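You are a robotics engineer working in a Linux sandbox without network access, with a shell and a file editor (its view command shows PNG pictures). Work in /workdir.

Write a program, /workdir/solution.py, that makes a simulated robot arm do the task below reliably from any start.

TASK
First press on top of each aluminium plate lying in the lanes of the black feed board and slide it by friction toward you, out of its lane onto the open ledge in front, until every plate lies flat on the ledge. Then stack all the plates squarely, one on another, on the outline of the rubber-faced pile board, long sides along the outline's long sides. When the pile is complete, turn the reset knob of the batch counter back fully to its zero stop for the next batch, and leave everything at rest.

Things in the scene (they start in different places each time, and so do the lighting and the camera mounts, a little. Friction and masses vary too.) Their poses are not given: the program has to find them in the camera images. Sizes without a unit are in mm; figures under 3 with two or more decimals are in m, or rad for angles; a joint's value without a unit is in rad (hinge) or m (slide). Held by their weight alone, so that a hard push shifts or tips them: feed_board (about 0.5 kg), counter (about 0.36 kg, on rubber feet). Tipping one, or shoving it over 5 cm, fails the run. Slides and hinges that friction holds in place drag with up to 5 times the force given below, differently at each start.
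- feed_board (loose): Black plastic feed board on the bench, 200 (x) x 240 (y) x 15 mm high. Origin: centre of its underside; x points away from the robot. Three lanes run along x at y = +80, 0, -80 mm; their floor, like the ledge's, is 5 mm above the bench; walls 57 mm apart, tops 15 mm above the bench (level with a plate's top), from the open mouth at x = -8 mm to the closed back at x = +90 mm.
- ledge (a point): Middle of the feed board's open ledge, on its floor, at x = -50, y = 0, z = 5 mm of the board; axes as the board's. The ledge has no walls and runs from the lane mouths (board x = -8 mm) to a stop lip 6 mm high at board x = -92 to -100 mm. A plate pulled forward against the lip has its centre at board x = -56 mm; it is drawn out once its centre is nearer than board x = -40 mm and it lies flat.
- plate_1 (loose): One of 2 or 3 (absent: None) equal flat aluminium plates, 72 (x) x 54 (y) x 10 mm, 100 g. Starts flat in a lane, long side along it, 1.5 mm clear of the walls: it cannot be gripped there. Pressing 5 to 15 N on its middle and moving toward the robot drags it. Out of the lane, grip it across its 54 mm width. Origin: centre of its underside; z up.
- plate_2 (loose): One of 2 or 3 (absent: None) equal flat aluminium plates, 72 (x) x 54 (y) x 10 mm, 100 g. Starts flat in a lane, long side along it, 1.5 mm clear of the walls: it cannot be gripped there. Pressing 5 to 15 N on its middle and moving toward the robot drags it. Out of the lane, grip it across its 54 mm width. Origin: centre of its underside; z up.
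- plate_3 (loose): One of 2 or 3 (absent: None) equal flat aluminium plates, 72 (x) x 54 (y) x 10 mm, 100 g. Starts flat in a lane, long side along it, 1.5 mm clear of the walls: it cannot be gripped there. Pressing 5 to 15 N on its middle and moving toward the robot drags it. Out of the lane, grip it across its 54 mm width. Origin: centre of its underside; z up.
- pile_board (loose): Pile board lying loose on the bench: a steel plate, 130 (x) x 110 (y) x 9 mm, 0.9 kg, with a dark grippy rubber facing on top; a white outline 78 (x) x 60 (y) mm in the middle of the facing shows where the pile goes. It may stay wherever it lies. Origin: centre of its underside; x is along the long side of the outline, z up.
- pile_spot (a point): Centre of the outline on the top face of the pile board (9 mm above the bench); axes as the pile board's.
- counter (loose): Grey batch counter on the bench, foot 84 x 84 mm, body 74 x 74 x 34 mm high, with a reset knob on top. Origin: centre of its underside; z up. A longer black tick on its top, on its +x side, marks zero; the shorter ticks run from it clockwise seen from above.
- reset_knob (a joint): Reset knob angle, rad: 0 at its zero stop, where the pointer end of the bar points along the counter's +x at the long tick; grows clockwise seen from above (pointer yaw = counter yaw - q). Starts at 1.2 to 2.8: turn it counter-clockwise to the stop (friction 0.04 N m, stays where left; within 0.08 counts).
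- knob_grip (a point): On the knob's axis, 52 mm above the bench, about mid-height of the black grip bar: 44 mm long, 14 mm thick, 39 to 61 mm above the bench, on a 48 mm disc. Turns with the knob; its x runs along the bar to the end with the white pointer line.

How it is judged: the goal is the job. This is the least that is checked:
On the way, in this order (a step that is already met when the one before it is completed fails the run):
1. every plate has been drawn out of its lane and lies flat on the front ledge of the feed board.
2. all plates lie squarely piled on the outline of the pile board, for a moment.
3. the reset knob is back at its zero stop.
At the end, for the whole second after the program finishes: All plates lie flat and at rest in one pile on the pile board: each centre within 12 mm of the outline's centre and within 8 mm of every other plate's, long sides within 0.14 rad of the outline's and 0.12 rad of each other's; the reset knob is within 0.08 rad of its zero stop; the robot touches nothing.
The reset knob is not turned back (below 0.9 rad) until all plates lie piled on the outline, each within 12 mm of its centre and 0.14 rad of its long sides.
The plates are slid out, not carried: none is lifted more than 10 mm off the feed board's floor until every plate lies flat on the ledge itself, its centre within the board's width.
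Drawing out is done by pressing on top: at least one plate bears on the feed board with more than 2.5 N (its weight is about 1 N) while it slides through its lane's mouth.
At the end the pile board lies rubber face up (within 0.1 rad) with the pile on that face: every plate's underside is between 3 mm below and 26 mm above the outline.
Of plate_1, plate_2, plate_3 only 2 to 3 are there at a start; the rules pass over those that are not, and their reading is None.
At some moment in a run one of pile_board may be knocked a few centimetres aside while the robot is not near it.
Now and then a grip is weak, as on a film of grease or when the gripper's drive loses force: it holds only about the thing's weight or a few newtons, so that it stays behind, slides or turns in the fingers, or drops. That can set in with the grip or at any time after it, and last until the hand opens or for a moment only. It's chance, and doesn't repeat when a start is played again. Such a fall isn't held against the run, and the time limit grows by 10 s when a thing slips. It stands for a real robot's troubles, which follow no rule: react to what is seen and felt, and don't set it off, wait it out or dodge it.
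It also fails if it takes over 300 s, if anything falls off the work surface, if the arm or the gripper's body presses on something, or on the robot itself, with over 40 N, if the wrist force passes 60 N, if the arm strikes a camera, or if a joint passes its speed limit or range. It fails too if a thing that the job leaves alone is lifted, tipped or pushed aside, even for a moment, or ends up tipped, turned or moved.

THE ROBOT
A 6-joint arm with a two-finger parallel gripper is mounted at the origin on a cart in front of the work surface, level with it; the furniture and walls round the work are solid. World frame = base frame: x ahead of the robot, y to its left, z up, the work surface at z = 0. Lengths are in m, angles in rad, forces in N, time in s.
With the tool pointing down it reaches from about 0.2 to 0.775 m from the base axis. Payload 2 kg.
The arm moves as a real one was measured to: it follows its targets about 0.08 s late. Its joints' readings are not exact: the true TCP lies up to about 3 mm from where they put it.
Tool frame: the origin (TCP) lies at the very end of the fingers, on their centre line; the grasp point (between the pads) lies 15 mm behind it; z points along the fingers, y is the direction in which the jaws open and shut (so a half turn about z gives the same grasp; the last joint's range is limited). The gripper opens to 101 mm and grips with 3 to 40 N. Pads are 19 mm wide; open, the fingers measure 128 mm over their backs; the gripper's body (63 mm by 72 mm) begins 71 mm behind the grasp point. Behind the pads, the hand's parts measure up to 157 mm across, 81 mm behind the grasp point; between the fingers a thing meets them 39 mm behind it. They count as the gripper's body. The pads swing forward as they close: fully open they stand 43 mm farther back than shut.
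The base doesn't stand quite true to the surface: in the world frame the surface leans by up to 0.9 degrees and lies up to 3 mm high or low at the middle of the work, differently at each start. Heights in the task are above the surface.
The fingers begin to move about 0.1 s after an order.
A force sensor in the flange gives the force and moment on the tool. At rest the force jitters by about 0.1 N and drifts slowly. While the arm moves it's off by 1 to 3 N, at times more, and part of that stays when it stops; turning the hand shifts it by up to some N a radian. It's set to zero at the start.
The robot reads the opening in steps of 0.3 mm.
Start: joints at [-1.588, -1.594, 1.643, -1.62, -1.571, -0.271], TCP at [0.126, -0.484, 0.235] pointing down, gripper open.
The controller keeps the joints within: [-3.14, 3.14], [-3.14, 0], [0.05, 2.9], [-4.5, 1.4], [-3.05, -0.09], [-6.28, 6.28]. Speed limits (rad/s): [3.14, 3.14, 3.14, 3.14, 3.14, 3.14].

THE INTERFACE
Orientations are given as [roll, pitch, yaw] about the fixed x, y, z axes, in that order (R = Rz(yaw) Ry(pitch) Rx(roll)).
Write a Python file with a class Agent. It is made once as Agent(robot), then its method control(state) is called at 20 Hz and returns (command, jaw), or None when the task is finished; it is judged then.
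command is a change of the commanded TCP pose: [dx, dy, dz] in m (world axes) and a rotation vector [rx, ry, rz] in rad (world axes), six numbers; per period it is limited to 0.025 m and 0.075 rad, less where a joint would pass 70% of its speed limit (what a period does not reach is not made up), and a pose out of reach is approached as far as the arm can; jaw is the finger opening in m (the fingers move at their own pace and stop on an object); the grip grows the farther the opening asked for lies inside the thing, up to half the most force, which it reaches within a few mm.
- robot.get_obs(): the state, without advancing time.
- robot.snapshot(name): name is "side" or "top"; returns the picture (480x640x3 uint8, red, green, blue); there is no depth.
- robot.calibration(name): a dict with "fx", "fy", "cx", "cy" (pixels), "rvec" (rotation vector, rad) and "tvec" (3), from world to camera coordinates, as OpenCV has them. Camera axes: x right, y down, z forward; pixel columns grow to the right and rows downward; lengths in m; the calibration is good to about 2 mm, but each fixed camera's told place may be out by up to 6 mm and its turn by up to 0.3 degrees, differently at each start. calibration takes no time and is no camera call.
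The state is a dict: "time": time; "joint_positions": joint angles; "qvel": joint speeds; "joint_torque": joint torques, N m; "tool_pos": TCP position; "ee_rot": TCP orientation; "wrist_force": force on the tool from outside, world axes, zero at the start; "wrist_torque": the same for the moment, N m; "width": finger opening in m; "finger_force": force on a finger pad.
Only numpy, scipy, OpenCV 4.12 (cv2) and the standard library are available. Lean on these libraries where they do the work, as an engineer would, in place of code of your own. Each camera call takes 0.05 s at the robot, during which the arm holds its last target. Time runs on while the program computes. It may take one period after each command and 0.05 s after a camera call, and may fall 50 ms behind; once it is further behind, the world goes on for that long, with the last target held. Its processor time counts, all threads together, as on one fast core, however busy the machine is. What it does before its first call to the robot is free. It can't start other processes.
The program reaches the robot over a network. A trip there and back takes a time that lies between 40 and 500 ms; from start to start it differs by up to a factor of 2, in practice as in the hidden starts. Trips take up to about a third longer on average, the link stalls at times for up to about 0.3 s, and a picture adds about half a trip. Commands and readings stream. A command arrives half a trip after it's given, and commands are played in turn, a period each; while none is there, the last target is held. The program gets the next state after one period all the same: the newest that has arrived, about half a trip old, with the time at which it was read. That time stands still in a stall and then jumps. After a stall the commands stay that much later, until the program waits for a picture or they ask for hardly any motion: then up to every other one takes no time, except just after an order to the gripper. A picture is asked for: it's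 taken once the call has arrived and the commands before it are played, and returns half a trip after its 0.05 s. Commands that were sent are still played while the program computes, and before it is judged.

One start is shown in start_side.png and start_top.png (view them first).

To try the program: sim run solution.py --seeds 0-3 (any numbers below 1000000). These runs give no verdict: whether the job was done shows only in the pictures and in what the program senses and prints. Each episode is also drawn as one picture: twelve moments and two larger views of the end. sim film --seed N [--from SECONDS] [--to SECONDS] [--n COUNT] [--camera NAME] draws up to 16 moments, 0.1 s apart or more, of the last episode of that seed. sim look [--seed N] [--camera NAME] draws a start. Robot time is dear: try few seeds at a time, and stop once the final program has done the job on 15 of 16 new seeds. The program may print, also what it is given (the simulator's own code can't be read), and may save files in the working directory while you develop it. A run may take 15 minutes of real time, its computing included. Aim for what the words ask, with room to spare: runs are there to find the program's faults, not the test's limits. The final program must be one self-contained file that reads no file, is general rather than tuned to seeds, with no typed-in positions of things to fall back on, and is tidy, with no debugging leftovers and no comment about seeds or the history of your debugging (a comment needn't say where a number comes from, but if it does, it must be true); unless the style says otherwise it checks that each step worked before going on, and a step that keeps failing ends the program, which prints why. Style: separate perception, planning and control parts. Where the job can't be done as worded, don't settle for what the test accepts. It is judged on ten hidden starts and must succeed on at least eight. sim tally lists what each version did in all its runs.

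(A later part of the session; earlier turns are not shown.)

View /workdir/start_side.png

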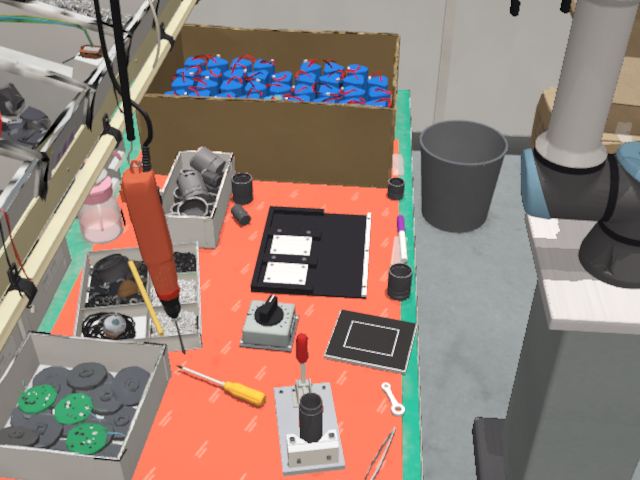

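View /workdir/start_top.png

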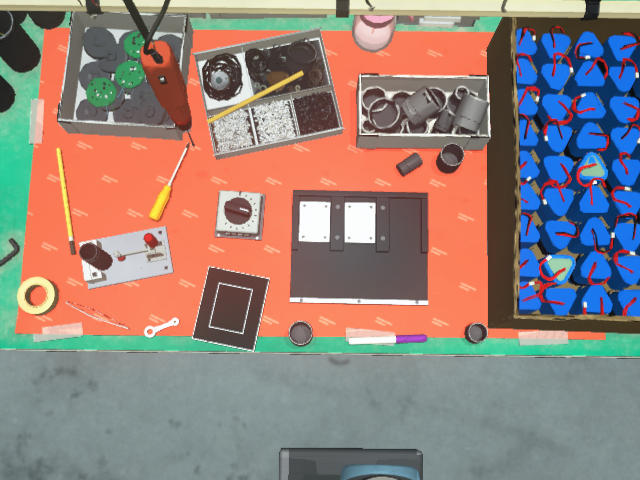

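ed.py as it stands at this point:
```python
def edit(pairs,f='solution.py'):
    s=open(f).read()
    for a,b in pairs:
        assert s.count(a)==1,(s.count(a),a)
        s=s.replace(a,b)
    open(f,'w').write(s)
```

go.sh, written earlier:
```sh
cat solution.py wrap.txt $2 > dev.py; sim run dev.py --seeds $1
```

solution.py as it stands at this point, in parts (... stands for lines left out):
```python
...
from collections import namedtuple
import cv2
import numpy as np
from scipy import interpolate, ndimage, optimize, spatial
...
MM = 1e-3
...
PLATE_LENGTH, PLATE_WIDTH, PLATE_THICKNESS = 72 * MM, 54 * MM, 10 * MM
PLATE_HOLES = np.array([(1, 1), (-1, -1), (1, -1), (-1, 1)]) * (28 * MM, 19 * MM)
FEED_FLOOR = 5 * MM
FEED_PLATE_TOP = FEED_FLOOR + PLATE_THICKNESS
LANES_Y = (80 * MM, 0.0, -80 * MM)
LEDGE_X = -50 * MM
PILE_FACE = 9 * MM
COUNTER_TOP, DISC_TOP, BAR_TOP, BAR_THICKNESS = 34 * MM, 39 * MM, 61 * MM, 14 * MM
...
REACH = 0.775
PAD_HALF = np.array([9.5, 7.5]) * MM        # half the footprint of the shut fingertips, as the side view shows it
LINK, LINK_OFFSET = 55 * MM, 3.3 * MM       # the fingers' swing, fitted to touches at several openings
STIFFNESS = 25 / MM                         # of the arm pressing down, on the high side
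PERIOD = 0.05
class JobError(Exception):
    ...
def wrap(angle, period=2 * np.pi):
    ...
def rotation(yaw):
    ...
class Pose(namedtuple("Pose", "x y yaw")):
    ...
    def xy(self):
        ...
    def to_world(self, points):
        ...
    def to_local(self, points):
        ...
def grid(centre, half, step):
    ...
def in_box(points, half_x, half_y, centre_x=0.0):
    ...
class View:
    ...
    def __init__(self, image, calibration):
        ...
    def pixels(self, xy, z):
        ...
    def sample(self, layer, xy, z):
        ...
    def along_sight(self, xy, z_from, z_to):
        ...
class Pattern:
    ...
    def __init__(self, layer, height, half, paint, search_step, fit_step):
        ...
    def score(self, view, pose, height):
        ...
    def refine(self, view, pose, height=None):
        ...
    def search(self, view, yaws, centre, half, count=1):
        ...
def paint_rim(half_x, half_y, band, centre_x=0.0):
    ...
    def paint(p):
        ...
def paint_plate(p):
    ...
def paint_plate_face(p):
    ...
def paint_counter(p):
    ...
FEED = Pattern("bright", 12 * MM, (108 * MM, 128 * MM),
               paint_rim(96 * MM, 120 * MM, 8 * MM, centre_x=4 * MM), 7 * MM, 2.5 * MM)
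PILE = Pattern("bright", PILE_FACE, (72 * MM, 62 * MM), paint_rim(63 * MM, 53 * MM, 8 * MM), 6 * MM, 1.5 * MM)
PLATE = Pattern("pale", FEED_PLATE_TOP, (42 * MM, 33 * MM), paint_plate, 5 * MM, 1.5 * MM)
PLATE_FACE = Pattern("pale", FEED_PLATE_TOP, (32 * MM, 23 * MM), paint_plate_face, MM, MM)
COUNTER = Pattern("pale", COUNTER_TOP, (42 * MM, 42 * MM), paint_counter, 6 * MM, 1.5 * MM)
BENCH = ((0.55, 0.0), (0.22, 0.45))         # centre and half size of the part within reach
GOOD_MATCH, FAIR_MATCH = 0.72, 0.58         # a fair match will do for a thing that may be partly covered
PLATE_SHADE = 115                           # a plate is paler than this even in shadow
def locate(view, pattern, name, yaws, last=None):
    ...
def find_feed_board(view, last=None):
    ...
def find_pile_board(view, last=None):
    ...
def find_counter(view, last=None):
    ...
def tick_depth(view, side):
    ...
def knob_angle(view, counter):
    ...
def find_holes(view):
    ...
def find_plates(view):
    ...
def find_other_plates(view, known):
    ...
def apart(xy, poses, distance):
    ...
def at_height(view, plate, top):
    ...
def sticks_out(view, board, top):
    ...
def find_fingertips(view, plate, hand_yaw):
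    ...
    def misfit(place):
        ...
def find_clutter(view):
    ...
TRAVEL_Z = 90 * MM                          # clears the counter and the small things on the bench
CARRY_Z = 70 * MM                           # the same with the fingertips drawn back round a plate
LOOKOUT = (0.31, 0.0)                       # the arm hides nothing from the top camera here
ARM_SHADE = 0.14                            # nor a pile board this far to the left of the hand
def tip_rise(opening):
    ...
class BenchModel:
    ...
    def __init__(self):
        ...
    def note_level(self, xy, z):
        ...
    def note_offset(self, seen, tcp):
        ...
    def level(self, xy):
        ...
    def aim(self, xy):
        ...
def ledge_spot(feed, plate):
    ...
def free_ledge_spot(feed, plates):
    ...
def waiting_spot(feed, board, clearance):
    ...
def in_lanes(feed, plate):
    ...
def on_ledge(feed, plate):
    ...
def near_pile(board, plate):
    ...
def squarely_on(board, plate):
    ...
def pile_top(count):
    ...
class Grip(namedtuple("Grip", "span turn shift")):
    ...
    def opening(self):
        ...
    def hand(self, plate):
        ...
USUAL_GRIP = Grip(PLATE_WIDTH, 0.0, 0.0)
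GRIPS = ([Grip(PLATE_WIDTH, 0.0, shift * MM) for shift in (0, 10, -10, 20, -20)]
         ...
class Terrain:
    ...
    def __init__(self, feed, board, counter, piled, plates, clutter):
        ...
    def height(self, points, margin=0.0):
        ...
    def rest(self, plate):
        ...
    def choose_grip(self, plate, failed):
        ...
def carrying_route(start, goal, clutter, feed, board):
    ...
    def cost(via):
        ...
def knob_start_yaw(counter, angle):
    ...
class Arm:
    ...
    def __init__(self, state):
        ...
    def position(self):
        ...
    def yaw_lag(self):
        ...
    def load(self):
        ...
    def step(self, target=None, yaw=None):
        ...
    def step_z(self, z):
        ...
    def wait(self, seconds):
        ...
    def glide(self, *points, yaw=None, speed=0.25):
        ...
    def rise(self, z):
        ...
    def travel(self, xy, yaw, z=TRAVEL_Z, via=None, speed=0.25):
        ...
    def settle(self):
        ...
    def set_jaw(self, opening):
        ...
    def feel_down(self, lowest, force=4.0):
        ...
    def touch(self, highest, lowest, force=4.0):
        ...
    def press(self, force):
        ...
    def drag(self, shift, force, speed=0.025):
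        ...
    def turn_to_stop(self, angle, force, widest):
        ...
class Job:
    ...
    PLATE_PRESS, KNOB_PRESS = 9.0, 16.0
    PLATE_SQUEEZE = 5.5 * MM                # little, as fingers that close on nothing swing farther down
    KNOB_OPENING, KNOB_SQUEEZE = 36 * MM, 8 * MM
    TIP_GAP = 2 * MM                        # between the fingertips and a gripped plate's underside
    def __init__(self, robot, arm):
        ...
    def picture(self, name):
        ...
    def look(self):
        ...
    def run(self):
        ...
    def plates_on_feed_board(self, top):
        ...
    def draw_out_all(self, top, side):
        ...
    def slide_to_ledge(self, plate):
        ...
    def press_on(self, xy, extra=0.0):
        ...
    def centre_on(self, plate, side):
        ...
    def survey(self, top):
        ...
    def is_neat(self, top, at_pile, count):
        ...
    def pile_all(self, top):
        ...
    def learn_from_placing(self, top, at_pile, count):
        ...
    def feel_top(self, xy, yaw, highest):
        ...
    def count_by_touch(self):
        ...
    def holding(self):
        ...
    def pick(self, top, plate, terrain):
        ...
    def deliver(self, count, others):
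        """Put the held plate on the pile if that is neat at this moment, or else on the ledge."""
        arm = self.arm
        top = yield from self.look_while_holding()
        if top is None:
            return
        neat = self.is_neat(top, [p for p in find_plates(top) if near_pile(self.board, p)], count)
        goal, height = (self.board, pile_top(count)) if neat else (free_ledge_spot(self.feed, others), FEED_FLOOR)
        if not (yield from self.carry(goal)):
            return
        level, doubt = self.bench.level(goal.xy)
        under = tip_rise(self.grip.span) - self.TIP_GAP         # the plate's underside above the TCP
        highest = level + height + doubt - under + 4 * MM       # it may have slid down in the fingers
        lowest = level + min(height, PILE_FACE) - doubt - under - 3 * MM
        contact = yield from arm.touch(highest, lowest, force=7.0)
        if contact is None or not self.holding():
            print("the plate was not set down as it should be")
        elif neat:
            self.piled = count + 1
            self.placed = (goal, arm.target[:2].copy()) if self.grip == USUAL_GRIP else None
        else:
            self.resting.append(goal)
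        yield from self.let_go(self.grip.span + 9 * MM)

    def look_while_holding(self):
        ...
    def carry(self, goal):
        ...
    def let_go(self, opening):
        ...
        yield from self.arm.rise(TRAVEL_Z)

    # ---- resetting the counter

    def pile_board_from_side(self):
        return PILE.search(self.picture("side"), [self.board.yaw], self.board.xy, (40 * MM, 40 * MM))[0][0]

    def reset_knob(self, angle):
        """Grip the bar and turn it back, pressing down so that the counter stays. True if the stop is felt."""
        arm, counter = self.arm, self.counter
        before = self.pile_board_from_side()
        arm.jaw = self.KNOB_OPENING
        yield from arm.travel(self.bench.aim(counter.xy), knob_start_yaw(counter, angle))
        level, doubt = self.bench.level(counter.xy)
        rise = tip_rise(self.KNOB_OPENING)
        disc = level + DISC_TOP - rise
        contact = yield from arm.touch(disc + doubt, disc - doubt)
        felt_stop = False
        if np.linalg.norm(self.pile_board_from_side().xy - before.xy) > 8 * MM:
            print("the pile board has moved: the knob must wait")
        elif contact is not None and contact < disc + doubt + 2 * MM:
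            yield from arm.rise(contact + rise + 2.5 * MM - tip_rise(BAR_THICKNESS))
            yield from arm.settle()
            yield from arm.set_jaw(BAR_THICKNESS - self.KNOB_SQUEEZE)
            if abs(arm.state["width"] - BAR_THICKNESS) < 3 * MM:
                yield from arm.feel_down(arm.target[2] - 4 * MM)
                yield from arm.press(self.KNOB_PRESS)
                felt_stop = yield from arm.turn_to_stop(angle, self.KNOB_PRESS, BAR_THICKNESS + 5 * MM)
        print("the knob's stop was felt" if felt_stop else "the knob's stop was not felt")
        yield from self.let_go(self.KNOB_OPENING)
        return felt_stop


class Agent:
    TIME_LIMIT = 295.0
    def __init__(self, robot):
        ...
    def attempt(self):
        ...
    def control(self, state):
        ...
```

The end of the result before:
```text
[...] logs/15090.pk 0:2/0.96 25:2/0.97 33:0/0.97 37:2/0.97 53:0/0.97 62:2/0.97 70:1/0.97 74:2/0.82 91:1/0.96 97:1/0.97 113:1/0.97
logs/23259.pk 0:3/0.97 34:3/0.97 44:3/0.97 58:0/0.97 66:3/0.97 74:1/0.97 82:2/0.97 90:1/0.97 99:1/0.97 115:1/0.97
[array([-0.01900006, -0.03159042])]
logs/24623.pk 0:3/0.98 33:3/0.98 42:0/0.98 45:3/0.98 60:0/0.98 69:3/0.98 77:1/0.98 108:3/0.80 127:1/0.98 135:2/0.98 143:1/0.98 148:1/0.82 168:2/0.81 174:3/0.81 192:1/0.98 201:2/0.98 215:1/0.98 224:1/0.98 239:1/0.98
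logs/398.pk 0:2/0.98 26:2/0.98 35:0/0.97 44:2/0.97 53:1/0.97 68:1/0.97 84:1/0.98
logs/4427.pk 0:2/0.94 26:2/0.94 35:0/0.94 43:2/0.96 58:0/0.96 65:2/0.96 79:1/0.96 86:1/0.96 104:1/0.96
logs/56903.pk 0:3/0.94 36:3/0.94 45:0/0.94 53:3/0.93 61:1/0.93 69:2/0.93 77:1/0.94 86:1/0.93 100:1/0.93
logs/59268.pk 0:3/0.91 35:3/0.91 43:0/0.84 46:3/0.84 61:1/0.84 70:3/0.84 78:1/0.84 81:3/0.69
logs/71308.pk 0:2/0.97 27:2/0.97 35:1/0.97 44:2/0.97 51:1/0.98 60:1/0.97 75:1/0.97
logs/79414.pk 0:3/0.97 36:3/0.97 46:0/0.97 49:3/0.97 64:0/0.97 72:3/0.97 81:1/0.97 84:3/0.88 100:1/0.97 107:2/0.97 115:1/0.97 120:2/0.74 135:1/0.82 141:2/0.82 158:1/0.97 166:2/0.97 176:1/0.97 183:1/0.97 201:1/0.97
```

```bash
cd /workdir; sh go.sh 9-11 drop.txt
```

```bash
cd /workdir; sed -n '1,45p;395,900p' solution.py; awk 'length>120{print FILENAME":"FNR}' solution.py
```

```text
seed 9: ran (176.83 s, 5.12 s of it while the program computed)
  peaks (forces smoothed over 0.04 s; joint_speed as a share of its limit): {'wrist_N': 18.74, 'joint_speed': 0.55}
  printed:
    [34.0] 3 plates lie on the ledge
    [43.6] the plate slipped out of the fingers
    [51.3] a stray plate is gripped across 54 mm
    [58.8] INJECT drop 0.11
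    [59.7] the plate was lost on the way
    [68.6] a stray plate is gripped across 72 mm
    [84.7] pile of 1: [(0.2, 0.3, 0.0)] True
    [92.7] pile of 1: [(0.2, 0.3, -0.0)] True
    [93.9] INJECT drop 0.06
    [94.7] the plate was lost on the way
    [96.2] pile of 1: [(0.1, -0.2, 0.008)] False
    [103.0] a stray plate is gripped across 72 mm
    [113.4] pile of 1: [(0.2, -0.3, 0.007)] True
    [120.5] pile of 2: [(0.4, 2.7, 0.015)] True
    [128.5] pile of 2: [(0.4, 2.7, 0.016)] True
    [130.4] INJECT drop 0.035
    [131.1] the plate was lost on the way
    [132.6] pile of 2: [(-1.5, 2.6, -0.016)] False
    [139.9] a stray plate is gripped across 54 mm
    [148.3] pile of 2: [(-1.3, 2.6, -0.012)] True
    [156.4] pile of 3: [(0.1, -0.9, -0.003)] True
    [171.5] the knob's stop was felt
    [174.3] pile of 3: [(0.0, -0.9, -0.003)] True
    [174.3] 3 plates are piled and the knob is 0.01 rad from its zero stop
    [175.3] log 59268 offsets [[-7.1, -4.1], [-7.1, -3.8], [-7.2, -4.6], [-7.1, -4.8], [-7.3, -3.6]] levels [0.9, 1.0, 1.4, 0.6, 1.0, 0.1, 0.6]
seed 10: ran (179.22 s, 3.56 s of it while the program computed)
  peaks (forces smoothed over 0.04 s; joint_speed as a share of its limit): {'wrist_N': 16.6, 'joint_speed': 0.54}
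  printed:
    [32.7] 3 plates lie on the ledge
    [41.5] the plate slipped out of the fingers
    [49.8] a stray plate is gripped across 54 mm
    [58.0] INJECT drop 0.13
    [58.8] the plate was lost on the way
    [68.2] a stray plate is gripped across 72 mm
    [84.7] pile of 1: [(-1.0, 2.0, -0.0)] True
    [92.8] pile of 1: [(-1.0, 2.0, -0.001)] True
    [94.5] INJECT drop 0.085
    [95.2] the plate was lost on the way
    [97.3] pile of 2: [(-41.7, -48.8, 0.014), (-3.7, 0.4, 0.016)] False
    [104.7] a stray plate is gripped across 72 mm
    [114.4] pile of 1: [(-1.1, 2.0, 0.009)] True
    [121.4] pile of 2: [(-1.0, 2.4, 0.014)] True
    [129.5] pile of 2: [(-1.0, 2.4, 0.014)] True
    [131.9] INJECT drop 0.05
    [134.4] the plate was not set down as it should be
    [137.1] pile of 3: [(-4.5, -5.6, 0.005)] False
    [145.1] a stray plate is gripped across 54 mm
    [153.6] pile of 2: [(0.1, 3.4, 0.023)] True
    [162.1] pile of 3: [(0.7, -0.5, 0.005)] True
    [174.8] the knob's stop was felt
    [177.0] pile of 3: [(0.7, -0.5, 0.005)] True
    [177.0] 3 plates are piled and the knob is 0.02 rad from its zero stop
    [177.8] log 24623 offsets [[-1.4, -4.0], [-1.8, -4.6], [-2.0, -4.8], [-1.9, -4.1]] levels [1.3, 1.8, 1.7, 2.1, 2.1, 2.5]
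seed 11: ran (126.97 s, 2.52 s of it while the program computed)
  peaks (forces smoothed over 0.04 s; joint_speed as a share of its limit): {'wrist_N': 16.48, 'joint_speed': 0.47}
  printed:
    [36.2] 3 plates lie on the ledge
    [46.3] INJECT drop 0.13
    [47.2] the plate was lost on the way
    [56.6] a stray plate is gripped across 54 mm
    [72.1] pile of 1: [(-1.1, -0.5, 0.015)] True
    [80.4] pile of 1: [(-1.1, -0.5, 0.015)] True
    [90.0] pile of 2: [(-0.9, -0.2, -0.002)] True
    [98.3] pile of 2: [(-1.0, -0.2, -0.002)] True
    [108.5] pile of 3: [(-1.2, 0.0, 0.002)] True
    [122.6] the knob's stop was felt
    [124.9] pile of 3: [(-1.2, -0.0, 0.002)] True
    [124.9] 3 plates are piled and the knob is 0.01 rad from its zero stop
    [125.5] log 85574 offsets [[7.1, 0.1], [7.1, 0.3], [7.4, -0.2], [7.5, -0.2], [7.4, 0.2], [7.4, 0.2]] levels [-0.4, -0.3, -1.4, -0.6, -1.7, -1.0, -2.0]
seed 9 drawn, picture: /workdir/pics/film_43_9.png
seed 10 drawn, picture: /workdir/pics/film_43_10.png
seed 11 drawn, picture: /workdir/pics/film_43_11.png
3 run
```

```text
"""Draw plates out of a feed board, pile them on the pile board and reset the batch counter.

Perception  finds things in pictures (poses in the cameras' idea of the world).
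Planning    turns poses into places, headings and routes for the hand.
Control     moves the arm by position and by touch; the Job runs and checks the steps.
Lengths are in m, angles in rad, forces in N.
"""
from collections import namedtuple

import cv2
import numpy as np
from scipy import interpolate, ndimage, optimize, spatial

cv2.setNumThreads(1)
MM = 1e-3

# Sizes of the things; heights are above the bench.
PLATE_LENGTH, PLATE_WIDTH, PLATE_THICKNESS = 72 * MM, 54 * MM, 10 * MM
PLATE_HOLES = np.array([(1, 1), (-1, -1), (1, -1), (-1, 1)]) * (28 * MM, 19 * MM)
FEED_FLOOR = 5 * MM
FEED_PLATE_TOP = FEED_FLOOR + PLATE_THICKNESS
LANES_Y = (80 * MM, 0.0, -80 * MM)
LEDGE_X = -50 * MM
PILE_FACE = 9 * MM
COUNTER_TOP, DISC_TOP, BAR_TOP, BAR_THICKNESS = 34 * MM, 39 * MM, 61 * MM, 14 * MM

# The hand.
REACH = 0.775
PAD_HALF = np.array([9.5, 7.5]) * MM        # half the footprint of the shut fingertips, as the side view shows it
LINK, LINK_OFFSET = 55 * MM, 3.3 * MM       # the fingers' swing, fitted to touches at several openings
STIFFNESS = 25 / MM                         # of the arm pressing down, on the high side
PERIOD = 0.05


class JobError(Exception):
    """A step that cannot be brought off."""


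def wrap(angle, period=2 * np.pi):
    return (angle + period / 2) % period - period / 2


def rotation(yaw):
    c, s = np.cos(yaw), np.sin(yaw)
    return np.array([[c, -s], [s, c]])
    return -44 * MM < x < 100 * MM and abs(y) < 120 * MM


def on_ledge(feed, plate):
    x, y = feed.to_local(plate.xy)
    return -59 * MM < x <= -44 * MM and abs(y) < 110 * MM


def near_pile(board, plate):
    return np.linalg.norm(plate.xy - board.xy) < 65 * MM


def squarely_on(board, plate):
    return np.linalg.norm(plate.xy - board.xy) < 3.5 * MM and abs(wrap(plate.yaw - board.yaw, np.pi)) < 0.05


def pile_top(count):
    return PILE_FACE + count * PLATE_THICKNESS


class Grip(namedtuple("Grip", "span turn shift")):
    """A way to hold a plate: the size gripped, and the hand's turn and its shift along the gripped edges."""

    @property
    def opening(self):
        return self.span + 13 * MM

    def hand(self, plate):
        turned = plate._replace(yaw=plate.yaw + self.turn)
        return Pose(*turned.to_world((self.shift, 0)), turned.yaw)


USUAL_GRIP = Grip(PLATE_WIDTH, 0.0, 0.0)
GRIPS = ([Grip(PLATE_WIDTH, 0.0, shift * MM) for shift in (0, 10, -10, 20, -20)]
         + [Grip(PLATE_LENGTH, np.pi / 2, shift * MM) for shift in (0, 10, -10)])


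class Terrain:
    """Heights of what a stray plate may rest on and of what may be in the fingers' way."""

    def __init__(self, feed, board, counter, piled, plates, clutter):
        walls = [(Pose(*feed.to_world((46 * MM, y)), feed.yaw), 54 * MM, half)
                 for y, half in np.array([(114, 6), (40, 11.5), (-40, 11.5), (-114, 6)]) * MM]
        walls.append((Pose(*feed.to_world((95 * MM, 0)), feed.yaw), 5 * MM, 120 * MM))
        self.blocks = [(*wall, FEED_PLATE_TOP) for wall in walls] + [
            (feed, 100 * MM, 120 * MM, FEED_FLOOR),
            (Pose(*feed.to_world((-96 * MM, 0)), feed.yaw), 4 * MM, 120 * MM, FEED_FLOOR + 6 * MM),
            (board, 65 * MM, 55 * MM, PILE_FACE),
            (board, PLATE_LENGTH / 2, PLATE_WIDTH / 2, pile_top(piled)),
            (counter, 37 * MM, 37 * MM, COUNTER_TOP),
            (counter, 15 * MM, 15 * MM, BAR_TOP)]
        self.blocks += [(p, PLATE_LENGTH / 2, PLATE_WIDTH / 2, self.height(p.xy) + PLATE_THICKNESS) for p in plates]
        self.unknown = clutter[self.height(clutter, margin=12 * MM) == 0]

    def height(self, points, margin=0.0):
        return np.max([z * in_box(pose.to_local(points), half_x + margin, half_y + margin)
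                       for pose, half_x, half_y, z in self.blocks], 0)

    def rest(self, plate):
        """The height of a plate's top at its centre and its slopes, if it lies as low as it can."""
        under = grid((0, 0), (34 * MM, 26 * MM), 2 * MM).reshape(-1, 2)
        plane = optimize.linprog((1, 0, 0), -np.c_[np.ones(len(under)), under],
                                 -self.height(plate.to_world(under)), bounds=(None, None)).x
        return plane[0] + PLATE_THICKNESS, plane[1:]

    def choose_grip(self, plate, failed):
        """The grip that gets most of the pads onto the plate, and how far its lower edge lies below its centre."""
        top, slopes = self.rest(plate)
        unknown = self.unknown[~in_box(plate.to_local(self.unknown), 46 * MM, 37 * MM)]
        options = []
        for grip in GRIPS:
            hand = grip.hand(plate)
            edges = plate.to_local(hand.to_world([(0, grip.span / 2), (0, -grip.span / 2)]))
            dip = -(edges @ slopes).min()
            sweep = grid((0, grip.span / 2 + 11 * MM), (12 * MM, 8 * MM), 2 * MM)
            ground = self.height(hand.to_world([sweep, -sweep])).max()
            bite = min(top - dip - ground, PLATE_THICKNESS)
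            crowded = in_box(hand.to_local(unknown), 15 * MM, grip.opening / 2 + 20 * MM).any()
            cost = 2 * MM * bool(grip.turn) + 0.1 * abs(grip.shift) + 5 * MM * failed.count(grip) + 8 * MM * crowded
            options.append((bite - cost, grip, dip))
        return max(options)[1:]


def carrying_route(start, goal, clutter, feed, board):
    """A way point that keeps a carried plate over flat ground, where it could be picked up again."""
    on_feed = in_box(feed.to_local(clutter), 108 * MM, 128 * MM)
    over_lanes = in_box(feed.to_local(clutter), 45 * MM, 120 * MM, centre_x=55 * MM)
    on_board = in_box(board.to_local(clutter), 72 * MM, 62 * MM)
    tree = spatial.KDTree(clutter[~on_board & (over_lanes | ~on_feed)])
    steps = np.linspace(0, 1, 12)[:, None]

    def cost(via):
        total = 0.0
        for a, b in ((start, via), (via, goal)):
            nearness = np.clip(1 - tree.query(a + steps * (b - a))[0] / (60 * MM), 0, 1)
            total += np.linalg.norm(b - a) * (1 + 20 * np.mean(nearness ** 2))
        return total

    return min(grid((start + goal) / 2, abs(goal - start) / 2 + 40 * MM, 20 * MM).reshape(-1, 2), key=cost)


def knob_start_yaw(counter, angle):
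    """The hand's heading for gripping the bar such that the turn passes through straight ahead."""
    return wrap(counter.yaw - angle / 2, np.pi) - angle / 2


# =========================================================================== control

class Arm:
    """Motions of the downward-pointing hand, as generators of one command per period.

    Readings come late and contact is stiff, so near contact the target is never allowed more
    than a short lead over the latest reading: that bounds the force whatever the link does.
    """

    def __init__(self, state):
        self.state = state
        self.target = np.array(state["tool_pos"], float)
        self.yaw = float(state["ee_rot"][2])
        self.jaw = float(state["width"])
        self.rest_force, self.rest_yaw = np.array(state["wrist_force"], float), self.yaw

    @property
    def position(self):
        return np.asarray(self.state["tool_pos"])

    @property
    def yaw_lag(self):
        return wrap(self.yaw - self.state["ee_rot"][2])

    @property
    def load(self):
        """The force with which the hand presses down."""
        return self.state["wrist_force"][2] - self.rest_force[2]

    def step(self, target=None, yaw=None):
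        target = self.target if target is None else np.array(target, float)
        yaw = self.yaw if yaw is None else yaw
        command = np.r_[target - self.target, 0, 0, yaw - self.yaw]
        self.target, self.yaw = target, yaw
        return command, self.jaw

    def step_z(self, z):
        return self.step((*self.target[:2], z))

    def wait(self, seconds):
        """Hold still for a time by the readings' clock; returns the readings."""
        end, states = self.state["time"] + seconds, []
        while self.state["time"] < end:
            yield self.step()
            states.append(self.state)
        return states

    def glide(self, *points, yaw=None, speed=0.25):
        """Move smoothly through free space; a middle point rounds the way. False if something is hit."""
        path = np.array([self.target, *points], float)
        turn = 0.0 if yaw is None else yaw - self.yaw
        length = np.linalg.norm(np.diff(path, axis=0), axis=1).sum()
        duration = max(1.5 * length / min(speed * 1.5, 0.42), 1.5 * abs(turn) / 1.2, np.sqrt(6 * length / 1.2))
        s = np.linspace(0, 1, int(duration / PERIOD) + 2)[1:]
        s = s * s * (3 - 2 * s)
        knots = np.r_[0, np.cumsum(np.linalg.norm(np.diff(path, axis=0), axis=1) + 1e-9)]
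        curve = interpolate.PchipInterpolator(knots / knots[-1], path)
        rising, start_yaw = path[-1, 2] > path[0, 2] + MM, self.yaw
        # The newest reading may still be from a contact, and the sensor's zero shifts as the hand turns.
        free = np.array([self.rest_force, self.state["wrist_force"]])
        limit = 15 + 6 * min(abs(turn) + abs(self.yaw - self.rest_yaw), 2)
        for point, share in zip(curve(s), s):
            if not rising and np.linalg.norm(self.state["wrist_force"] - free, axis=1).min() > limit:
                yield self.step(self.target + np.clip(self.position + (0, 0, 3 * MM) - self.target, -0.014, 0.014))
                return False
            yield self.step(point, start_yaw + share * turn)
        return True

    def rise(self, z):
        if z > self.target[2]:
            yield from self.glide((*self.target[:2], z))

    def travel(self, xy, yaw, z=TRAVEL_Z, via=None, speed=0.25):
        """Rise to a height and cross to a place."""
        yield from self.rise(z)
        points = [(*p, z) for p in (via, xy) if p is not None]
        if not (yield from self.glide(*points, yaw=yaw, speed=speed)):
            yield from self.rise(self.target[2] + 0.03)
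            raise JobError("the hand ran into something on its way")

    def settle(self):
        """Wait until the arm has come to its target, and zero the force there."""
        end = self.state["time"] + 1.5
        while self.state["time"] < end and (np.linalg.norm(self.position - self.target) > 0.4 * MM
                                            or abs(self.yaw_lag) > 0.005):
            yield self.step()
        states = yield from self.wait(0.2)
        self.rest_force = np.mean([state["wrist_force"] for state in states[1:] or states], 0)
        self.rest_yaw = self.yaw

    def set_jaw(self, opening):
        """Order an opening and wait until the fingers have reached it or stopped."""
        self.jaw = opening
        start = moved = self.state["time"]
        width = self.state["width"]
        while abs(self.state["width"] - opening) > 0.5 * MM:
            yield self.step()
            now = self.state["time"]
            if abs(self.state["width"] - width) > 0.5 * MM:
                width, moved = self.state["width"], now
            if now - moved > (0.8 if moved == start else 0.25) or now - start > 3:
                break

    def feel_down(self, lowest, force=4.0):
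        """Creep down until the hand presses. Returns the TCP's height then, or None at `lowest`."""
        height, since = self.position[2], self.state["time"]
        while self.load < force:
            if self.position[2] < height - 0.15 * MM:
                height, since = self.position[2], self.state["time"]
            stuck = self.state["time"] - since
            if self.position[2] < lowest + 0.3 * MM:
                return None
            if stuck > 3:
                break
            lead = np.interp(stuck, (0.7, 2.0), (0.9 * MM, 1.6 * MM))
            yield self.step_z(max(lowest, self.position[2] - lead, self.target[2] - 0.3 * MM))
        return self.position[2]

    def touch(self, highest, lowest, force=4.0):
        """Come down quickly to where contact is first possible, then feel for it."""
        zero = self.state["wrist_force"][2]
        if not (yield from self.glide((*self.target[:2], highest), speed=0.12)):
            yield from self.glide(self.position + (0, 0, 5 * MM))
        yield from self.settle()
        if self.rest_force[2] - zero > 6:                       # already resting on something
            self.rest_force[2] = zero
        return (yield from self.feel_down(lowest, force))

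    def press(self, force):
        """Bring the load on a touched thing to about the given force."""
        for _ in range(4):
            states = yield from self.wait(0.35)
            error = np.mean([state["wrist_force"][2] for state in states[-2:]]) - self.rest_force[2] - force
            if abs(error) < 2:
                break
            yield self.step_z(self.target[2] + error / STIFFNESS)

    def drag(self, shift, force, speed=0.025):
        """Slide the hand along the surface while pressing on it. False if the way is blocked."""
        start, length = self.target[:2].copy(), np.linalg.norm(shift)
        direction, slack = shift / length, self.position[:2] - self.target[:2]
        sideways = np.array(self.state["wrist_force"][:2])
        along, heights = [0.0], [self.target[2]]
        end = self.state["time"] + 5 + 3 * length / speed
        while True:
            reached = (self.position[:2] - slack - start) @ direction
            if along[-1] >= length and reached > length - 1.5 * MM:
                return True
            if (self.load > 30 or self.state["time"] > end
                    or np.linalg.norm(self.state["wrist_force"][:2] - sideways) > 22):
                return False
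            # The reading belongs to the height that was ordered for the place it was taken at.
            wanted = np.interp(reached, along, heights) + (self.load - force) / STIFFNESS
            pace = speed * min(1.0, 0.2 + min(along[-1], length - along[-1]) / (6 * MM))
            along.append(max(along[-1] + 1e-9, min(length, along[-1] + pace * PERIOD, reached + 9 * MM)))
            heights.append(heights[-1] + 0.35 * (wanted - heights[-1]))
            yield self.step((*(start + along[-1] * direction), heights[-1]))

    def turn_to_stop(self, angle, force, widest):
        """Turn counter-clockwise by about `angle`, pressing down, until the torque steps up.

        Returns whether it did; not if the fingers are forced open or the turn goes too far.
        """
        start, turns, torques = self.yaw, [], []
        end = self.state["time"] + 20
        while self.state["time"] < end and self.state["width"] < widest:
            turned = self.yaw - self.yaw_lag - start
            turns.append(turned)
            torques.append(-self.state["wrist_torque"][2])
            running = [t for a, t in zip(turns, torques) if max(0.05, turned - 0.2) < a < turned - 0.04]
            if turned > angle - 0.1 and len(running) > 2 and min(torques[-3:]) > np.median(running) + 0.06:
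                return True
            if turned > angle + 0.3:
                break
            lead = np.clip(0.5 * (angle - turned), 0.04, 0.25)
            turn = np.clip(lead - self.yaw_lag, 0, min(0.04, 0.004 * len(turns)))
            lift = np.clip(0.08 * (self.load - force) / STIFFNESS, -0.05 * MM, 0.1 * MM)
            yield self.step(self.target + (0, 0, lift), self.yaw + turn)
        return False


class Job:
    """The steps of the task, each checked before the next."""

    PLATE_PRESS, KNOB_PRESS = 9.0, 16.0
    PLATE_SQUEEZE = 5.5 * MM                # little, as fingers that close on nothing swing farther down
    KNOB_OPENING, KNOB_SQUEEZE = 36 * MM, 8 * MM
    TIP_GAP = 2 * MM                        # between the fingertips and a gripped plate's underside

    def __init__(self, robot, arm):
        self.robot, self.arm, self.bench = robot, arm, BenchModel()
        self.feed = self.board = self.counter = self.clutter = None
        self.total = self.piled = 0
        self.resting = []                   # plates that lie on the ledge as they were left
        self.grip, self.failed_grips = USUAL_GRIP, []
        self.shift = 0.0                    # of the hand from the held plate's centre, along the hand's x
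        self.placed = None                  # the pile board's pose and the TCP's place at the last set-down

    def picture(self, name):
        return View(self.robot.snapshot(name), self.robot.calibration(name))

    def look(self):
        """Take the arm out of the way; returns the view from above."""
        yield from self.arm.travel(LOOKOUT, 0.0)
        return self.picture("top")

    def run(self):
        top, side = self.picture("top"), self.picture("side")
        self.arm.jaw = 0.0
        yield from self.arm.travel(LOOKOUT, 0.0, self.arm.target[2])
        top = yield from self.draw_out_all(top, side)
        felt_stop = False
        for attempt in range(6):
            top = yield from self.pile_all(top)
            angle = knob_angle(top, self.counter)
            if angle < (0.06 if felt_stop or attempt > 1 else 0.03):
                print(f"{self.total} plates are piled and the knob is {angle:.2f} rad from its zero stop")
                return
            felt_stop = yield from self.reset_knob(angle)
            top = yield from self.look()
        raise JobError("the knob does not stay at its zero stop")

    # ---- drawing out

    def plates_on_feed_board(self, top):
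        self.feed = find_feed_board(top, self.feed)
        plates = find_plates(top)
        if len(plates) < (self.total or len(LANES_Y)):
            plates += find_other_plates(top, plates)
        return [p for p in plates if in_box(self.feed.to_local(p.xy), 100 * MM, 120 * MM)]

    def draw_out_all(self, top, side):
        plates = self.plates_on_feed_board(top)
        self.total = len(plates)
        if self.total < 2:
            raise JobError("fewer than two plates are to be seen in the lanes")
        for attempt in range(4):
            for plate in sorted(plates, key=lambda p: p.y):
                if on_ledge(self.feed, plate):
                    continue
                yield from self.press_on(plate.xy)
                between_walls = self.feed.to_local(plate.xy)[0] > 25 * MM
                if between_walls and not (yield from self.centre_on(plate, side)) and attempt == 0:
                    print("a plate is not where it was seen: looking again")
                    break
                self.bench.note_level(plate.xy, self.arm.position[2] - FEED_PLATE_TOP)
                yield from self.slide_to_ledge(plate)
            top = yield from self.look()
            plates = self.plates_on_feed_board(top)
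            if len(plates) == self.total and all(on_ledge(self.feed, p) for p in plates):
                print(f"{self.total} plates lie on the ledge")
                self.resting = plates
                return top
            side = self.picture("side")
        raise JobError("the plates do not all come out onto the ledge")

    def slide_to_ledge(self, plate):
        """Drag the plate that the hand presses on to the ledge in front of its lane."""
        arm, spot = self.arm, ledge_spot(self.feed, plate)
        arrived = yield from arm.drag(spot - plate.xy, self.PLATE_PRESS)
        level, (expected, doubt) = arm.position[2] - FEED_PLATE_TOP, self.bench.level(spot)
        if arrived and arm.load > 3 and abs(level - expected) < doubt:
            self.bench.note_level(spot, level)
        yield from arm.rise(arm.target[2] + 15 * MM)

    def press_on(self, xy, extra=0.0):
        """Put the shut fingers on a plate on the feed board; its top may be `extra` higher than usual."""
        arm = self.arm
        arm.jaw = 0.0
        over_board = in_box(self.feed.to_local(arm.target[:2]), 100 * MM, 120 * MM)
        yield from arm.travel(self.bench.aim(xy), self.feed.yaw, arm.target[2] if over_board else TRAVEL_Z)
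        level, doubt = self.bench.level(xy)
        top = level + FEED_PLATE_TOP
        if (yield from arm.touch(top + doubt + extra, top - doubt - 2 * MM)) is None:
            raise JobError("no plate is felt where one is seen")
        yield from arm.press(self.PLATE_PRESS)

    def centre_on(self, plate, side):
        """See where the fingertips stand on the plate, learn the camera's offset, and move to the middle.

        Returns whether they were seen there.
        """
        arm = self.arm
        seen, score = PLATE.search(side, [plate.yaw], plate.xy, (35 * MM, 35 * MM))[0]
        toward_eye = (side.eye[:2] - plate.xy) / np.linalg.norm(side.eye[:2] - plate.xy)
        for _ in range(4):
            miss = find_fingertips(self.picture("side"), seen, arm.yaw) if score > GOOD_MATCH else None
            if miss is not None:
                self.bench.note_offset(plate.xy + miss, arm.position[:2])
                if np.linalg.norm(miss) < 5 * MM:
                    return True
            elif self.bench.offsets:
                return False
            self.bench.note_level(plate.xy, arm.position[2] - FEED_PLATE_TOP)
            yield from arm.rise(arm.target[2] + 5 * MM)
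            # Fingertips that cannot be made out most likely stand on the edge that faces the camera.
            yield from self.press_on(arm.target[:2] - 8 * MM * toward_eye if miss is None else plate.xy)
        raise JobError("the fingertips cannot be placed on the middle of a plate")

    # ---- piling

    def survey(self, top):
        """Sort the plates in view into those at the pile and the loose ones."""
        self.feed, self.board = find_feed_board(top, self.feed), find_pile_board(top, self.board)
        self.counter, self.clutter = find_counter(top, self.counter), find_clutter(top)
        plates = find_plates(top)
        if sum(not near_pile(self.board, p) for p in plates) + self.piled < self.total:
            plates += find_other_plates(top, plates)
        return ([p for p in plates if near_pile(self.board, p)],
                [p for p in plates if not near_pile(self.board, p)])

    def is_neat(self, top, at_pile, count):
        """Whether the pile, of `count` plates, is fit to be built on or left."""
        seen = [at_height(top, p, pile_top(count)) for p in at_pile]
        return all(squarely_on(self.board, p) for p in seen) and not sticks_out(top, self.board, pile_top(count))

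    def pile_all(self, top):
        """Move plates until all are in one neat pile; returns the view that shows it."""
        failures = 0
        for _ in range(self.total + 12):
            at_pile, loose = self.survey(top)
            count = max(self.total - len(loose), len(at_pile))
            self.learn_from_placing(top, at_pile, count)
            neat = self.is_neat(top, at_pile, count)
            if at_pile and not neat and apart(self.board.xy, loose, 0.11):
                plate = max(at_pile, key=lambda p: np.linalg.norm(p.xy - self.board.xy))
                count -= 1
            elif loose:
                plate = min(loose, key=lambda p: np.linalg.norm(p.xy - self.board.xy))
            elif not neat:
                raise JobError("the pile is untidy, but its top plate cannot be made out")
            elif self.piled == self.total:
                return top
            else:
                yield from self.count_by_touch()
                top = yield from self.look()
                continue
            self.piled = min(self.piled, count)
            others = [p for p in loose if p is not plate]
            terrain = Terrain(self.feed, self.board, self.counter, count, others, self.clutter)
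            if (yield from self.pick(top, plate, terrain)):
                failures, self.failed_grips = 0, []
                yield from self.deliver(count, others)
            else:
                failures += 1
                if failures == 6:
                    raise JobError("a plate cannot be gripped")
                if failures % 2 == 0 and in_lanes(self.feed, plate):
                    yield from self.press_on(plate.xy, extra=PLATE_THICKNESS)
                    yield from self.slide_to_ledge(plate)
            top = yield from self.look()
        raise JobError("the plates do not come to lie in a neat pile")

    def learn_from_placing(self, top, at_pile, count):
        """The jaws centre a plate, so where it came to lie shows how far sideways the aim was out."""
        placed, self.placed = self.placed, None
        if placed is None or len(at_pile) != 1:
            return
        board, tcp = placed
        miss = board.to_local(at_height(top, at_pile[0], pile_top(count)).xy)
        if np.linalg.norm(board.xy - self.board.xy) < 1.5 * MM and np.linalg.norm(miss) < 8 * MM:
            self.bench.note_offset(board.to_world((0, miss[1])), tcp)

    def feel_top(self, xy, yaw, highest):
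        """The height above the bench of what lies at a place, by touch."""
        self.arm.jaw = 0.0
        yield from self.arm.travel(self.bench.aim(xy), yaw)
        yield from self.arm.set_jaw(0.0)
        level, doubt = self.bench.level(xy)
        z = yield from self.arm.touch(level + doubt + highest, level - doubt)
        if z is None:
            raise JobError("nothing is felt where something is seen")
        yield from self.arm.rise(z + 6 * MM)
        return z - level

    def count_by_touch(self):
        """Make sure that a plate that went out of sight lies in the pile, by the pile's height."""
        yaw = wrap(self.board.yaw, np.pi)
        top = yield from self.feel_top(self.board.xy, yaw, pile_top(self.total))
        face = yield from self.feel_top(self.board.to_world((54 * MM, 0)), yaw, PILE_FACE)
        self.piled = round((top - face) / PLATE_THICKNESS)
        if self.piled != self.total:
            raise JobError(f"{self.piled} of {self.total} plates are in the pile and no other is to be seen")

    def holding(self):
        return abs(self.arm.state["width"] - self.grip.span) < 3.5 * MM

    def pick(self, top, plate, terrain):
        """Grip a plate and lift it. False if it did not come along."""
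        arm = self.arm
        undisturbed = not apart(plate.xy, self.resting, 3 * MM) and on_ledge(self.feed, plate)
        self.resting = [p for p in self.resting if apart(p.xy, [plate], 3 * MM)]
        if undisturbed:
            self.grip, z = USUAL_GRIP, TRAVEL_Z
            low_edge = high_edge = FEED_PLATE_TOP
        else:
            height, slopes = terrain.rest(plate)
            plate = at_height(top, plate, height)
            self.grip, dip = terrain.choose_grip(plate, self.failed_grips)
            felt = yield from self.feel_top(plate.xy, wrap(self.grip.hand(plate).yaw, np.pi), height + 8 * MM)
```

```bash
cd /workdir; python3 - <<'E'
from ed import edit
s=open('solution.py').read()
def between(a,b): i=s.index(a); return s[i:s.index(b,i)]
edit([
('(0.8 if moved == start','(1.2 if moved == start'),
('height + 8 * MM)','height + 10 * MM)'),
('under + 4 * MM       # it may have slid down in the fingers','under + 6 * MM       # it may have slid down in the fingers'),
('''        contact = yield from arm.touch(highest, lowest, force=7.0)
''','''        yield from arm.glide((*arm.target[:2], highest + 20 * MM))
        yield from arm.settle()
        contact = (yield from arm.touch(highest, lowest, force=7.0)) if self.holding() else None
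'''),
('self.reset_knob(angle)','self.reset_knob(angle, watch_pile=attempt < 2)'),
(between('    def reset_knob','        level, doubt = self.bench.level(counter.xy)'),'''    def reset_knob(self, angle, watch_pile):
        """Grip the bar and turn it back, pressing down so that the counter stays. True if the stop is felt."""
        arm, counter = self.arm, self.counter
        before = self.pile_board_from_side()

        def pile_moved():
            moved = watch_pile and np.linalg.norm(self.pile_board_from_side().xy - before.xy) > 8 * MM
            if moved:
                print("the pile board has moved: the knob must wait")
            return moved

        arm.jaw = self.KNOB_OPENING
        yield from arm.travel(self.bench.aim(counter.xy), knob_start_yaw(counter, angle))
        if pile_moved():
            return False
'''),
(between('''        if np.linalg.norm(self.pile_board_from_side().xy - before.xy) > 8 * MM:
            print''','''            yield from arm.rise(contact + rise'''),'''        if contact is not None and contact < disc + doubt + 2 * MM and not pile_moved():
'''),
])
E
sed -n '900,1100p' solution.py; sed -n '/def reset_knob/,$p' solution.py; wc -l solution.py; time sim run solution.py --seeds 100-107
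```

```text
            felt = yield from self.feel_top(plate.xy, wrap(self.grip.hand(plate).yaw, np.pi), height + 10 * MM)
            low_edge, high_edge = felt - abs(slopes) @ PAD_HALF - dip, felt + dip
            z = arm.target[2] + 5 * MM
            print(f"a stray plate is gripped across {self.grip.span / MM:.0f} mm")
        grip, hand = self.grip, self.grip.hand(plate)
        self.shift = grip.shift * np.cos(hand.yaw - wrap(hand.yaw, np.pi))
        arm.jaw = grip.opening
        yield from arm.travel(self.bench.aim(hand.xy), wrap(hand.yaw, np.pi), z)
        yield from arm.set_jaw(grip.opening)

        # Feel for room beside the plate with the open fingers, then make way for their swing.
        level, rise = self.bench.level(plate.xy)[0], tip_rise(grip.opening)
        tips = level + low_edge - PLATE_THICKNESS + self.TIP_GAP
        contact = yield from arm.touch(level + high_edge + 2 * MM - rise, tips - MM - rise)
        if contact is not None:
            tips = max(tips, contact + rise + 1.5 * MM)
        if tips < level + low_edge - 2 * MM:
            yield from arm.glide((*arm.target[:2], tips - tip_rise(grip.span)))
            yield from arm.set_jaw(grip.span - self.PLATE_SQUEEZE)
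        if self.holding():
            yield from arm.rise(max(CARRY_Z + tip_rise(PLATE_WIDTH) - tip_rise(grip.span), arm.target[2] + 15 * MM))
            yield from arm.wait(0.3)
            if self.holding():
                return True
            print("the plate slipped out of the fingers")
        else:
            print("the fingers found no hold on the plate")
            self.failed_grips.append(grip)
        yield from self.let_go(grip.opening)
        return False

    def deliver(self, count, others):
        """Put the held plate on the pile if that is neat at this moment, or else on the ledge."""
        arm = self.arm
        top = yield from self.look_while_holding()
        if top is None:
            return
        neat = self.is_neat(top, [p for p in find_plates(top) if near_pile(self.board, p)], count)
        goal, height = (self.board, pile_top(count)) if neat else (free_ledge_spot(self.feed, others), FEED_FLOOR)
        if not (yield from self.carry(goal)):
            return
        level, doubt = self.bench.level(goal.xy)
        under = tip_rise(self.grip.span) - self.TIP_GAP         # the plate's underside above the TCP
        highest = level + height + doubt - under + 6 * MM       # it may have slid down in the fingers
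        lowest = level + min(height, PILE_FACE) - doubt - under - 3 * MM
        yield from arm.glide((*arm.target[:2], highest + 20 * MM))
        yield from arm.settle()
        contact = (yield from arm.touch(highest, lowest, force=7.0)) if self.holding() else None
        if contact is None or not self.holding():
            print("the plate was not set down as it should be")
        elif neat:
            self.piled = count + 1
            self.placed = (goal, arm.target[:2].copy()) if self.grip == USUAL_GRIP else None
        else:
            self.resting.append(goal)
        yield from self.let_go(self.grip.span + 9 * MM)

    def look_while_holding(self):
        """Find the pile board anew from beside it. Returns the view, or None if the plate was lost."""
        for clearance in (ARM_SHADE, ARM_SHADE + 0.08):
            if self.arm.target[1] > self.board.y - clearance:
                if not (yield from self.carry(waiting_spot(self.feed, self.board, clearance))):
                    return None
            top = self.picture("top")
            try:
                self.board = find_pile_board(top, self.board)
            except JobError:
                continue
            if self.arm.target[1] < self.board.y - ARM_SHADE + 10 * MM:
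                return top
        raise JobError("the pile board is not to be seen")

    def carry(self, goal):
        """Take the held plate over a place. False if it was lost on the way."""
        arm = self.arm
        yaw = arm.yaw + wrap(goal.yaw + self.grip.turn - arm.yaw, np.pi)
        aim = self.bench.aim(goal._replace(yaw=yaw).to_world((self.shift, 0)))
        via = carrying_route(arm.target[:2], aim, self.clutter, self.feed, self.board)
        yield from arm.travel(aim, yaw, arm.target[2], via, speed=0.17)
        if not self.holding():
            print("the plate was lost on the way")
        return self.holding()

    def let_go(self, opening):
        yield from self.arm.set_jaw(opening)
        yield from self.arm.rise(TRAVEL_Z)

    # ---- resetting the counter

    def pile_board_from_side(self):
        return PILE.search(self.picture("side"), [self.board.yaw], self.board.xy, (40 * MM, 40 * MM))[0][0]

    def reset_knob(self, angle, watch_pile):
        """Grip the bar and turn it back, pressing down so that the counter stays. True if the stop is felt."""
        arm, counter = self.arm, self.counter
        before = self.pile_board_from_side()

        def pile_moved():
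            moved = watch_pile and np.linalg.norm(self.pile_board_from_side().xy - before.xy) > 8 * MM
            if moved:
                print("the pile board has moved: the knob must wait")
            return moved

        arm.jaw = self.KNOB_OPENING
        yield from arm.travel(self.bench.aim(counter.xy), knob_start_yaw(counter, angle))
        if pile_moved():
            return False
        level, doubt = self.bench.level(counter.xy)
        rise = tip_rise(self.KNOB_OPENING)
        disc = level + DISC_TOP - rise
        contact = yield from arm.touch(disc + doubt, disc - doubt)
        felt_stop = False
        if contact is not None and contact < disc + doubt + 2 * MM and not pile_moved():
            yield from arm.rise(contact + rise + 2.5 * MM - tip_rise(BAR_THICKNESS))
            yield from arm.settle()
            yield from arm.set_jaw(BAR_THICKNESS - self.KNOB_SQUEEZE)
            if abs(arm.state["width"] - BAR_THICKNESS) < 3 * MM:
                yield from arm.feel_down(arm.target[2] - 4 * MM)
                yield from arm.press(self.KNOB_PRESS)
                felt_stop = yield from arm.turn_to_stop(angle, self.KNOB_PRESS, BAR_THICKNESS + 5 * MM)
        print("the knob's stop was felt" if felt_stop else "the knob's stop was not felt")
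        yield from self.let_go(self.KNOB_OPENING)
        return felt_stop


class Agent:
    TIME_LIMIT = 295.0

    def __init__(self, robot):
        self.arm = Arm(robot.get_obs())
        self.job = Job(robot, self.arm)
        self.commands = self.attempt()

    def attempt(self):
        try:
            yield from self.job.run()
        except JobError as error:
            print("giving up:", error)
            yield from self.arm.rise(TRAVEL_Z)
        yield from self.arm.settle()

    def control(self, state):
        self.arm.state = state
        if state["time"] > self.TIME_LIMIT:
            print("giving up: out of time")
            return None
        return next(self.commands, None)
    def reset_knob(self, angle, watch_pile):
        """Grip the bar and turn it back, pressing down so that the counter stays. True if the stop is felt."""
        arm, counter = self.arm, self.counter
        before = self.pile_board_from_side()

        def pile_moved():
            moved = watch_pile and np.linalg.norm(self.pile_board_from_side().xy - before.xy) > 8 * MM
            if moved:
                print("the pile board has moved: the knob must wait")
            return moved

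        arm.jaw = self.KNOB_OPENING
        yield from arm.travel(self.bench.aim(counter.xy), knob_start_yaw(counter, angle))
        if pile_moved():
            return False
        level, doubt = self.bench.level(counter.xy)
        rise = tip_rise(self.KNOB_OPENING)
        disc = level + DISC_TOP - rise
        contact = yield from arm.touch(disc + doubt, disc - doubt)
        felt_stop = False
        if contact is not None and contact < disc + doubt + 2 * MM and not pile_moved():
            yield from arm.rise(contact + rise + 2.5 * MM - tip_rise(BAR_THICKNESS))
            yield from arm.settle()
            yield from arm.set_jaw(BAR_THICKNESS - self.KNOB_SQUEEZE)
            if abs(arm.state["width"] - BAR_THICKNESS) < 3 * MM:
                yield from arm.feel_down(arm.target[2] - 4 * MM)
                yield from arm.press(self.KNOB_PRESS)
                felt_stop = yield from arm.turn_to_stop(angle, self.KNOB_PRESS, BAR_THICKNESS + 5 * MM)
        print("the knob's stop was felt" if felt_stop else "the knob's stop was not felt")
        yield from self.let_go(self.KNOB_OPENING)
        return felt_stop


class Agent:
    TIME_LIMIT = 295.0

    def __init__(self, robot):
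        self.arm = Arm(robot.get_obs())
        self.job = Job(robot, self.arm)
        self.commands = self.attempt()

    def attempt(self):
        try:
            yield from self.job.run()
        except JobError as error:
            print("giving up:", error)
            yield from self.arm.rise(TRAVEL_Z)
        yield from self.arm.settle()

    def control(self, state):
        self.arm.state = state
        if state["time"] > self.TIME_LIMIT:
            print("giving up: out of time")
            return None
        return next(self.commands, None)
1046 solution.py
seed 100: ran (78.55 s, 2.03 s of it while the program computed)
  peaks (forces smoothed over 0.04 s; joint_speed as a share of its limit): {'wrist_N': 16.09, 'joint_speed': 0.49}
  printed:
    2 plates lie on the ledge
    the knob's stop was felt
    2 plates are piled and the knob is 0.01 rad from its zero stop
seed 101: ran (82.46 s, 2.17 s of it while the program computed)
  peaks (forces smoothed over 0.04 s; joint_speed as a share of its limit): {'wrist_N': 18.17, 'joint_speed': 0.48}
  printed:
    2 plates lie on the ledge
    the knob's stop was felt
    2 plates are piled and the knob is -0.03 rad from its zero stop
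seed 102: ran (123.38 s, 2.21 s of it while the program computed)
  peaks (forces smoothed over 0.04 s; joint_speed as a share of its limit): {'wrist_N': 17.29, 'joint_speed': 0.51}
  printed:
    2 plates lie on the ledge
    a stray plate is gripped across 54 mm
    the knob's stop was felt
    2 plates are piled and the knob is -0.00 rad from its zero stop
seed 103: ran (87.28 s, 1.86 s of it while the program computed)
  peaks (forces smoothed over 0.04 s; joint_speed as a share of its limit): {'wrist_N': 18.02, 'joint_speed': 0.52}
  printed:
    2 plates lie on the ledge
    the knob's stop was felt
    2 plates are piled and the knob is 0.01 rad from its zero stop
seed 104: ran (89.05 s, 1.79 s of it while the program computed)
  peaks (forces smoothed over 0.04 s; joint_speed as a share of its limit): {'wrist_N': 17.44, 'joint_speed': 0.54}
  printed:
    2 plates lie on the ledge
    the knob's stop was felt
    2 plates are piled and the knob is -0.00 rad from its zero stop
seed 105: ran (47.78 s, 1.41 s of it while the program computed)
  peaks (forces smoothed over 0.04 s; joint_speed as a share of its limit): {'wrist_N': 14.79, 'joint_speed': 0.34}
  printed:
    2 plates lie on the ledge
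    giving up: the pile board is not to be seen
seed 106: ran (120.02 s, 2.95 s of it while the program computed)
  peaks (forces smoothed over 0.04 s; joint_speed as a share of its limit): {'wrist_N': 21.01, 'joint_speed': 0.47}
  printed:
    2 plates lie on the ledge
    the fingers found no hold on the plate
    a stray plate is gripped across 54 mm
    a stray plate is gripped across 54 mm
    the knob's stop was felt
    2 plates are piled and the knob is 0.00 rad from its zero stop
seed 107: ran (112.11 s, 1.91 s of it while the program computed)
  peaks (forces smoothed over 0.04 s; joint_speed as a share of its limit): {'wrist_N': 16.28, 'joint_speed': 0.49}
  printed:
    3 plates lie on the ledge
    the knob's stop was felt
    3 plates are piled and the knob is -0.01 rad from its zero stop
seed 100 drawn, picture: /workdir/pics/film_51_100.png
seed 101 drawn, picture: /workdir/pics/film_51_101.png
seed 102 drawn, picture: /workdir/pics/film_51_102.png
seed 103 drawn, picture: /workdir/pics/film_51_103.png
seed 104 drawn, picture: /workdir/pics/film_51_104.png
seed 105 drawn, picture: /workdir/pics/film_51_105.png
seed 106 drawn, picture: /workdir/pics/film_51_106.png
seed 107 drawn, picture: /workdir/pics/film_51_107.png
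8 run

real	9m47.352s
user	0m0.077s
sys	0m0.016s
```

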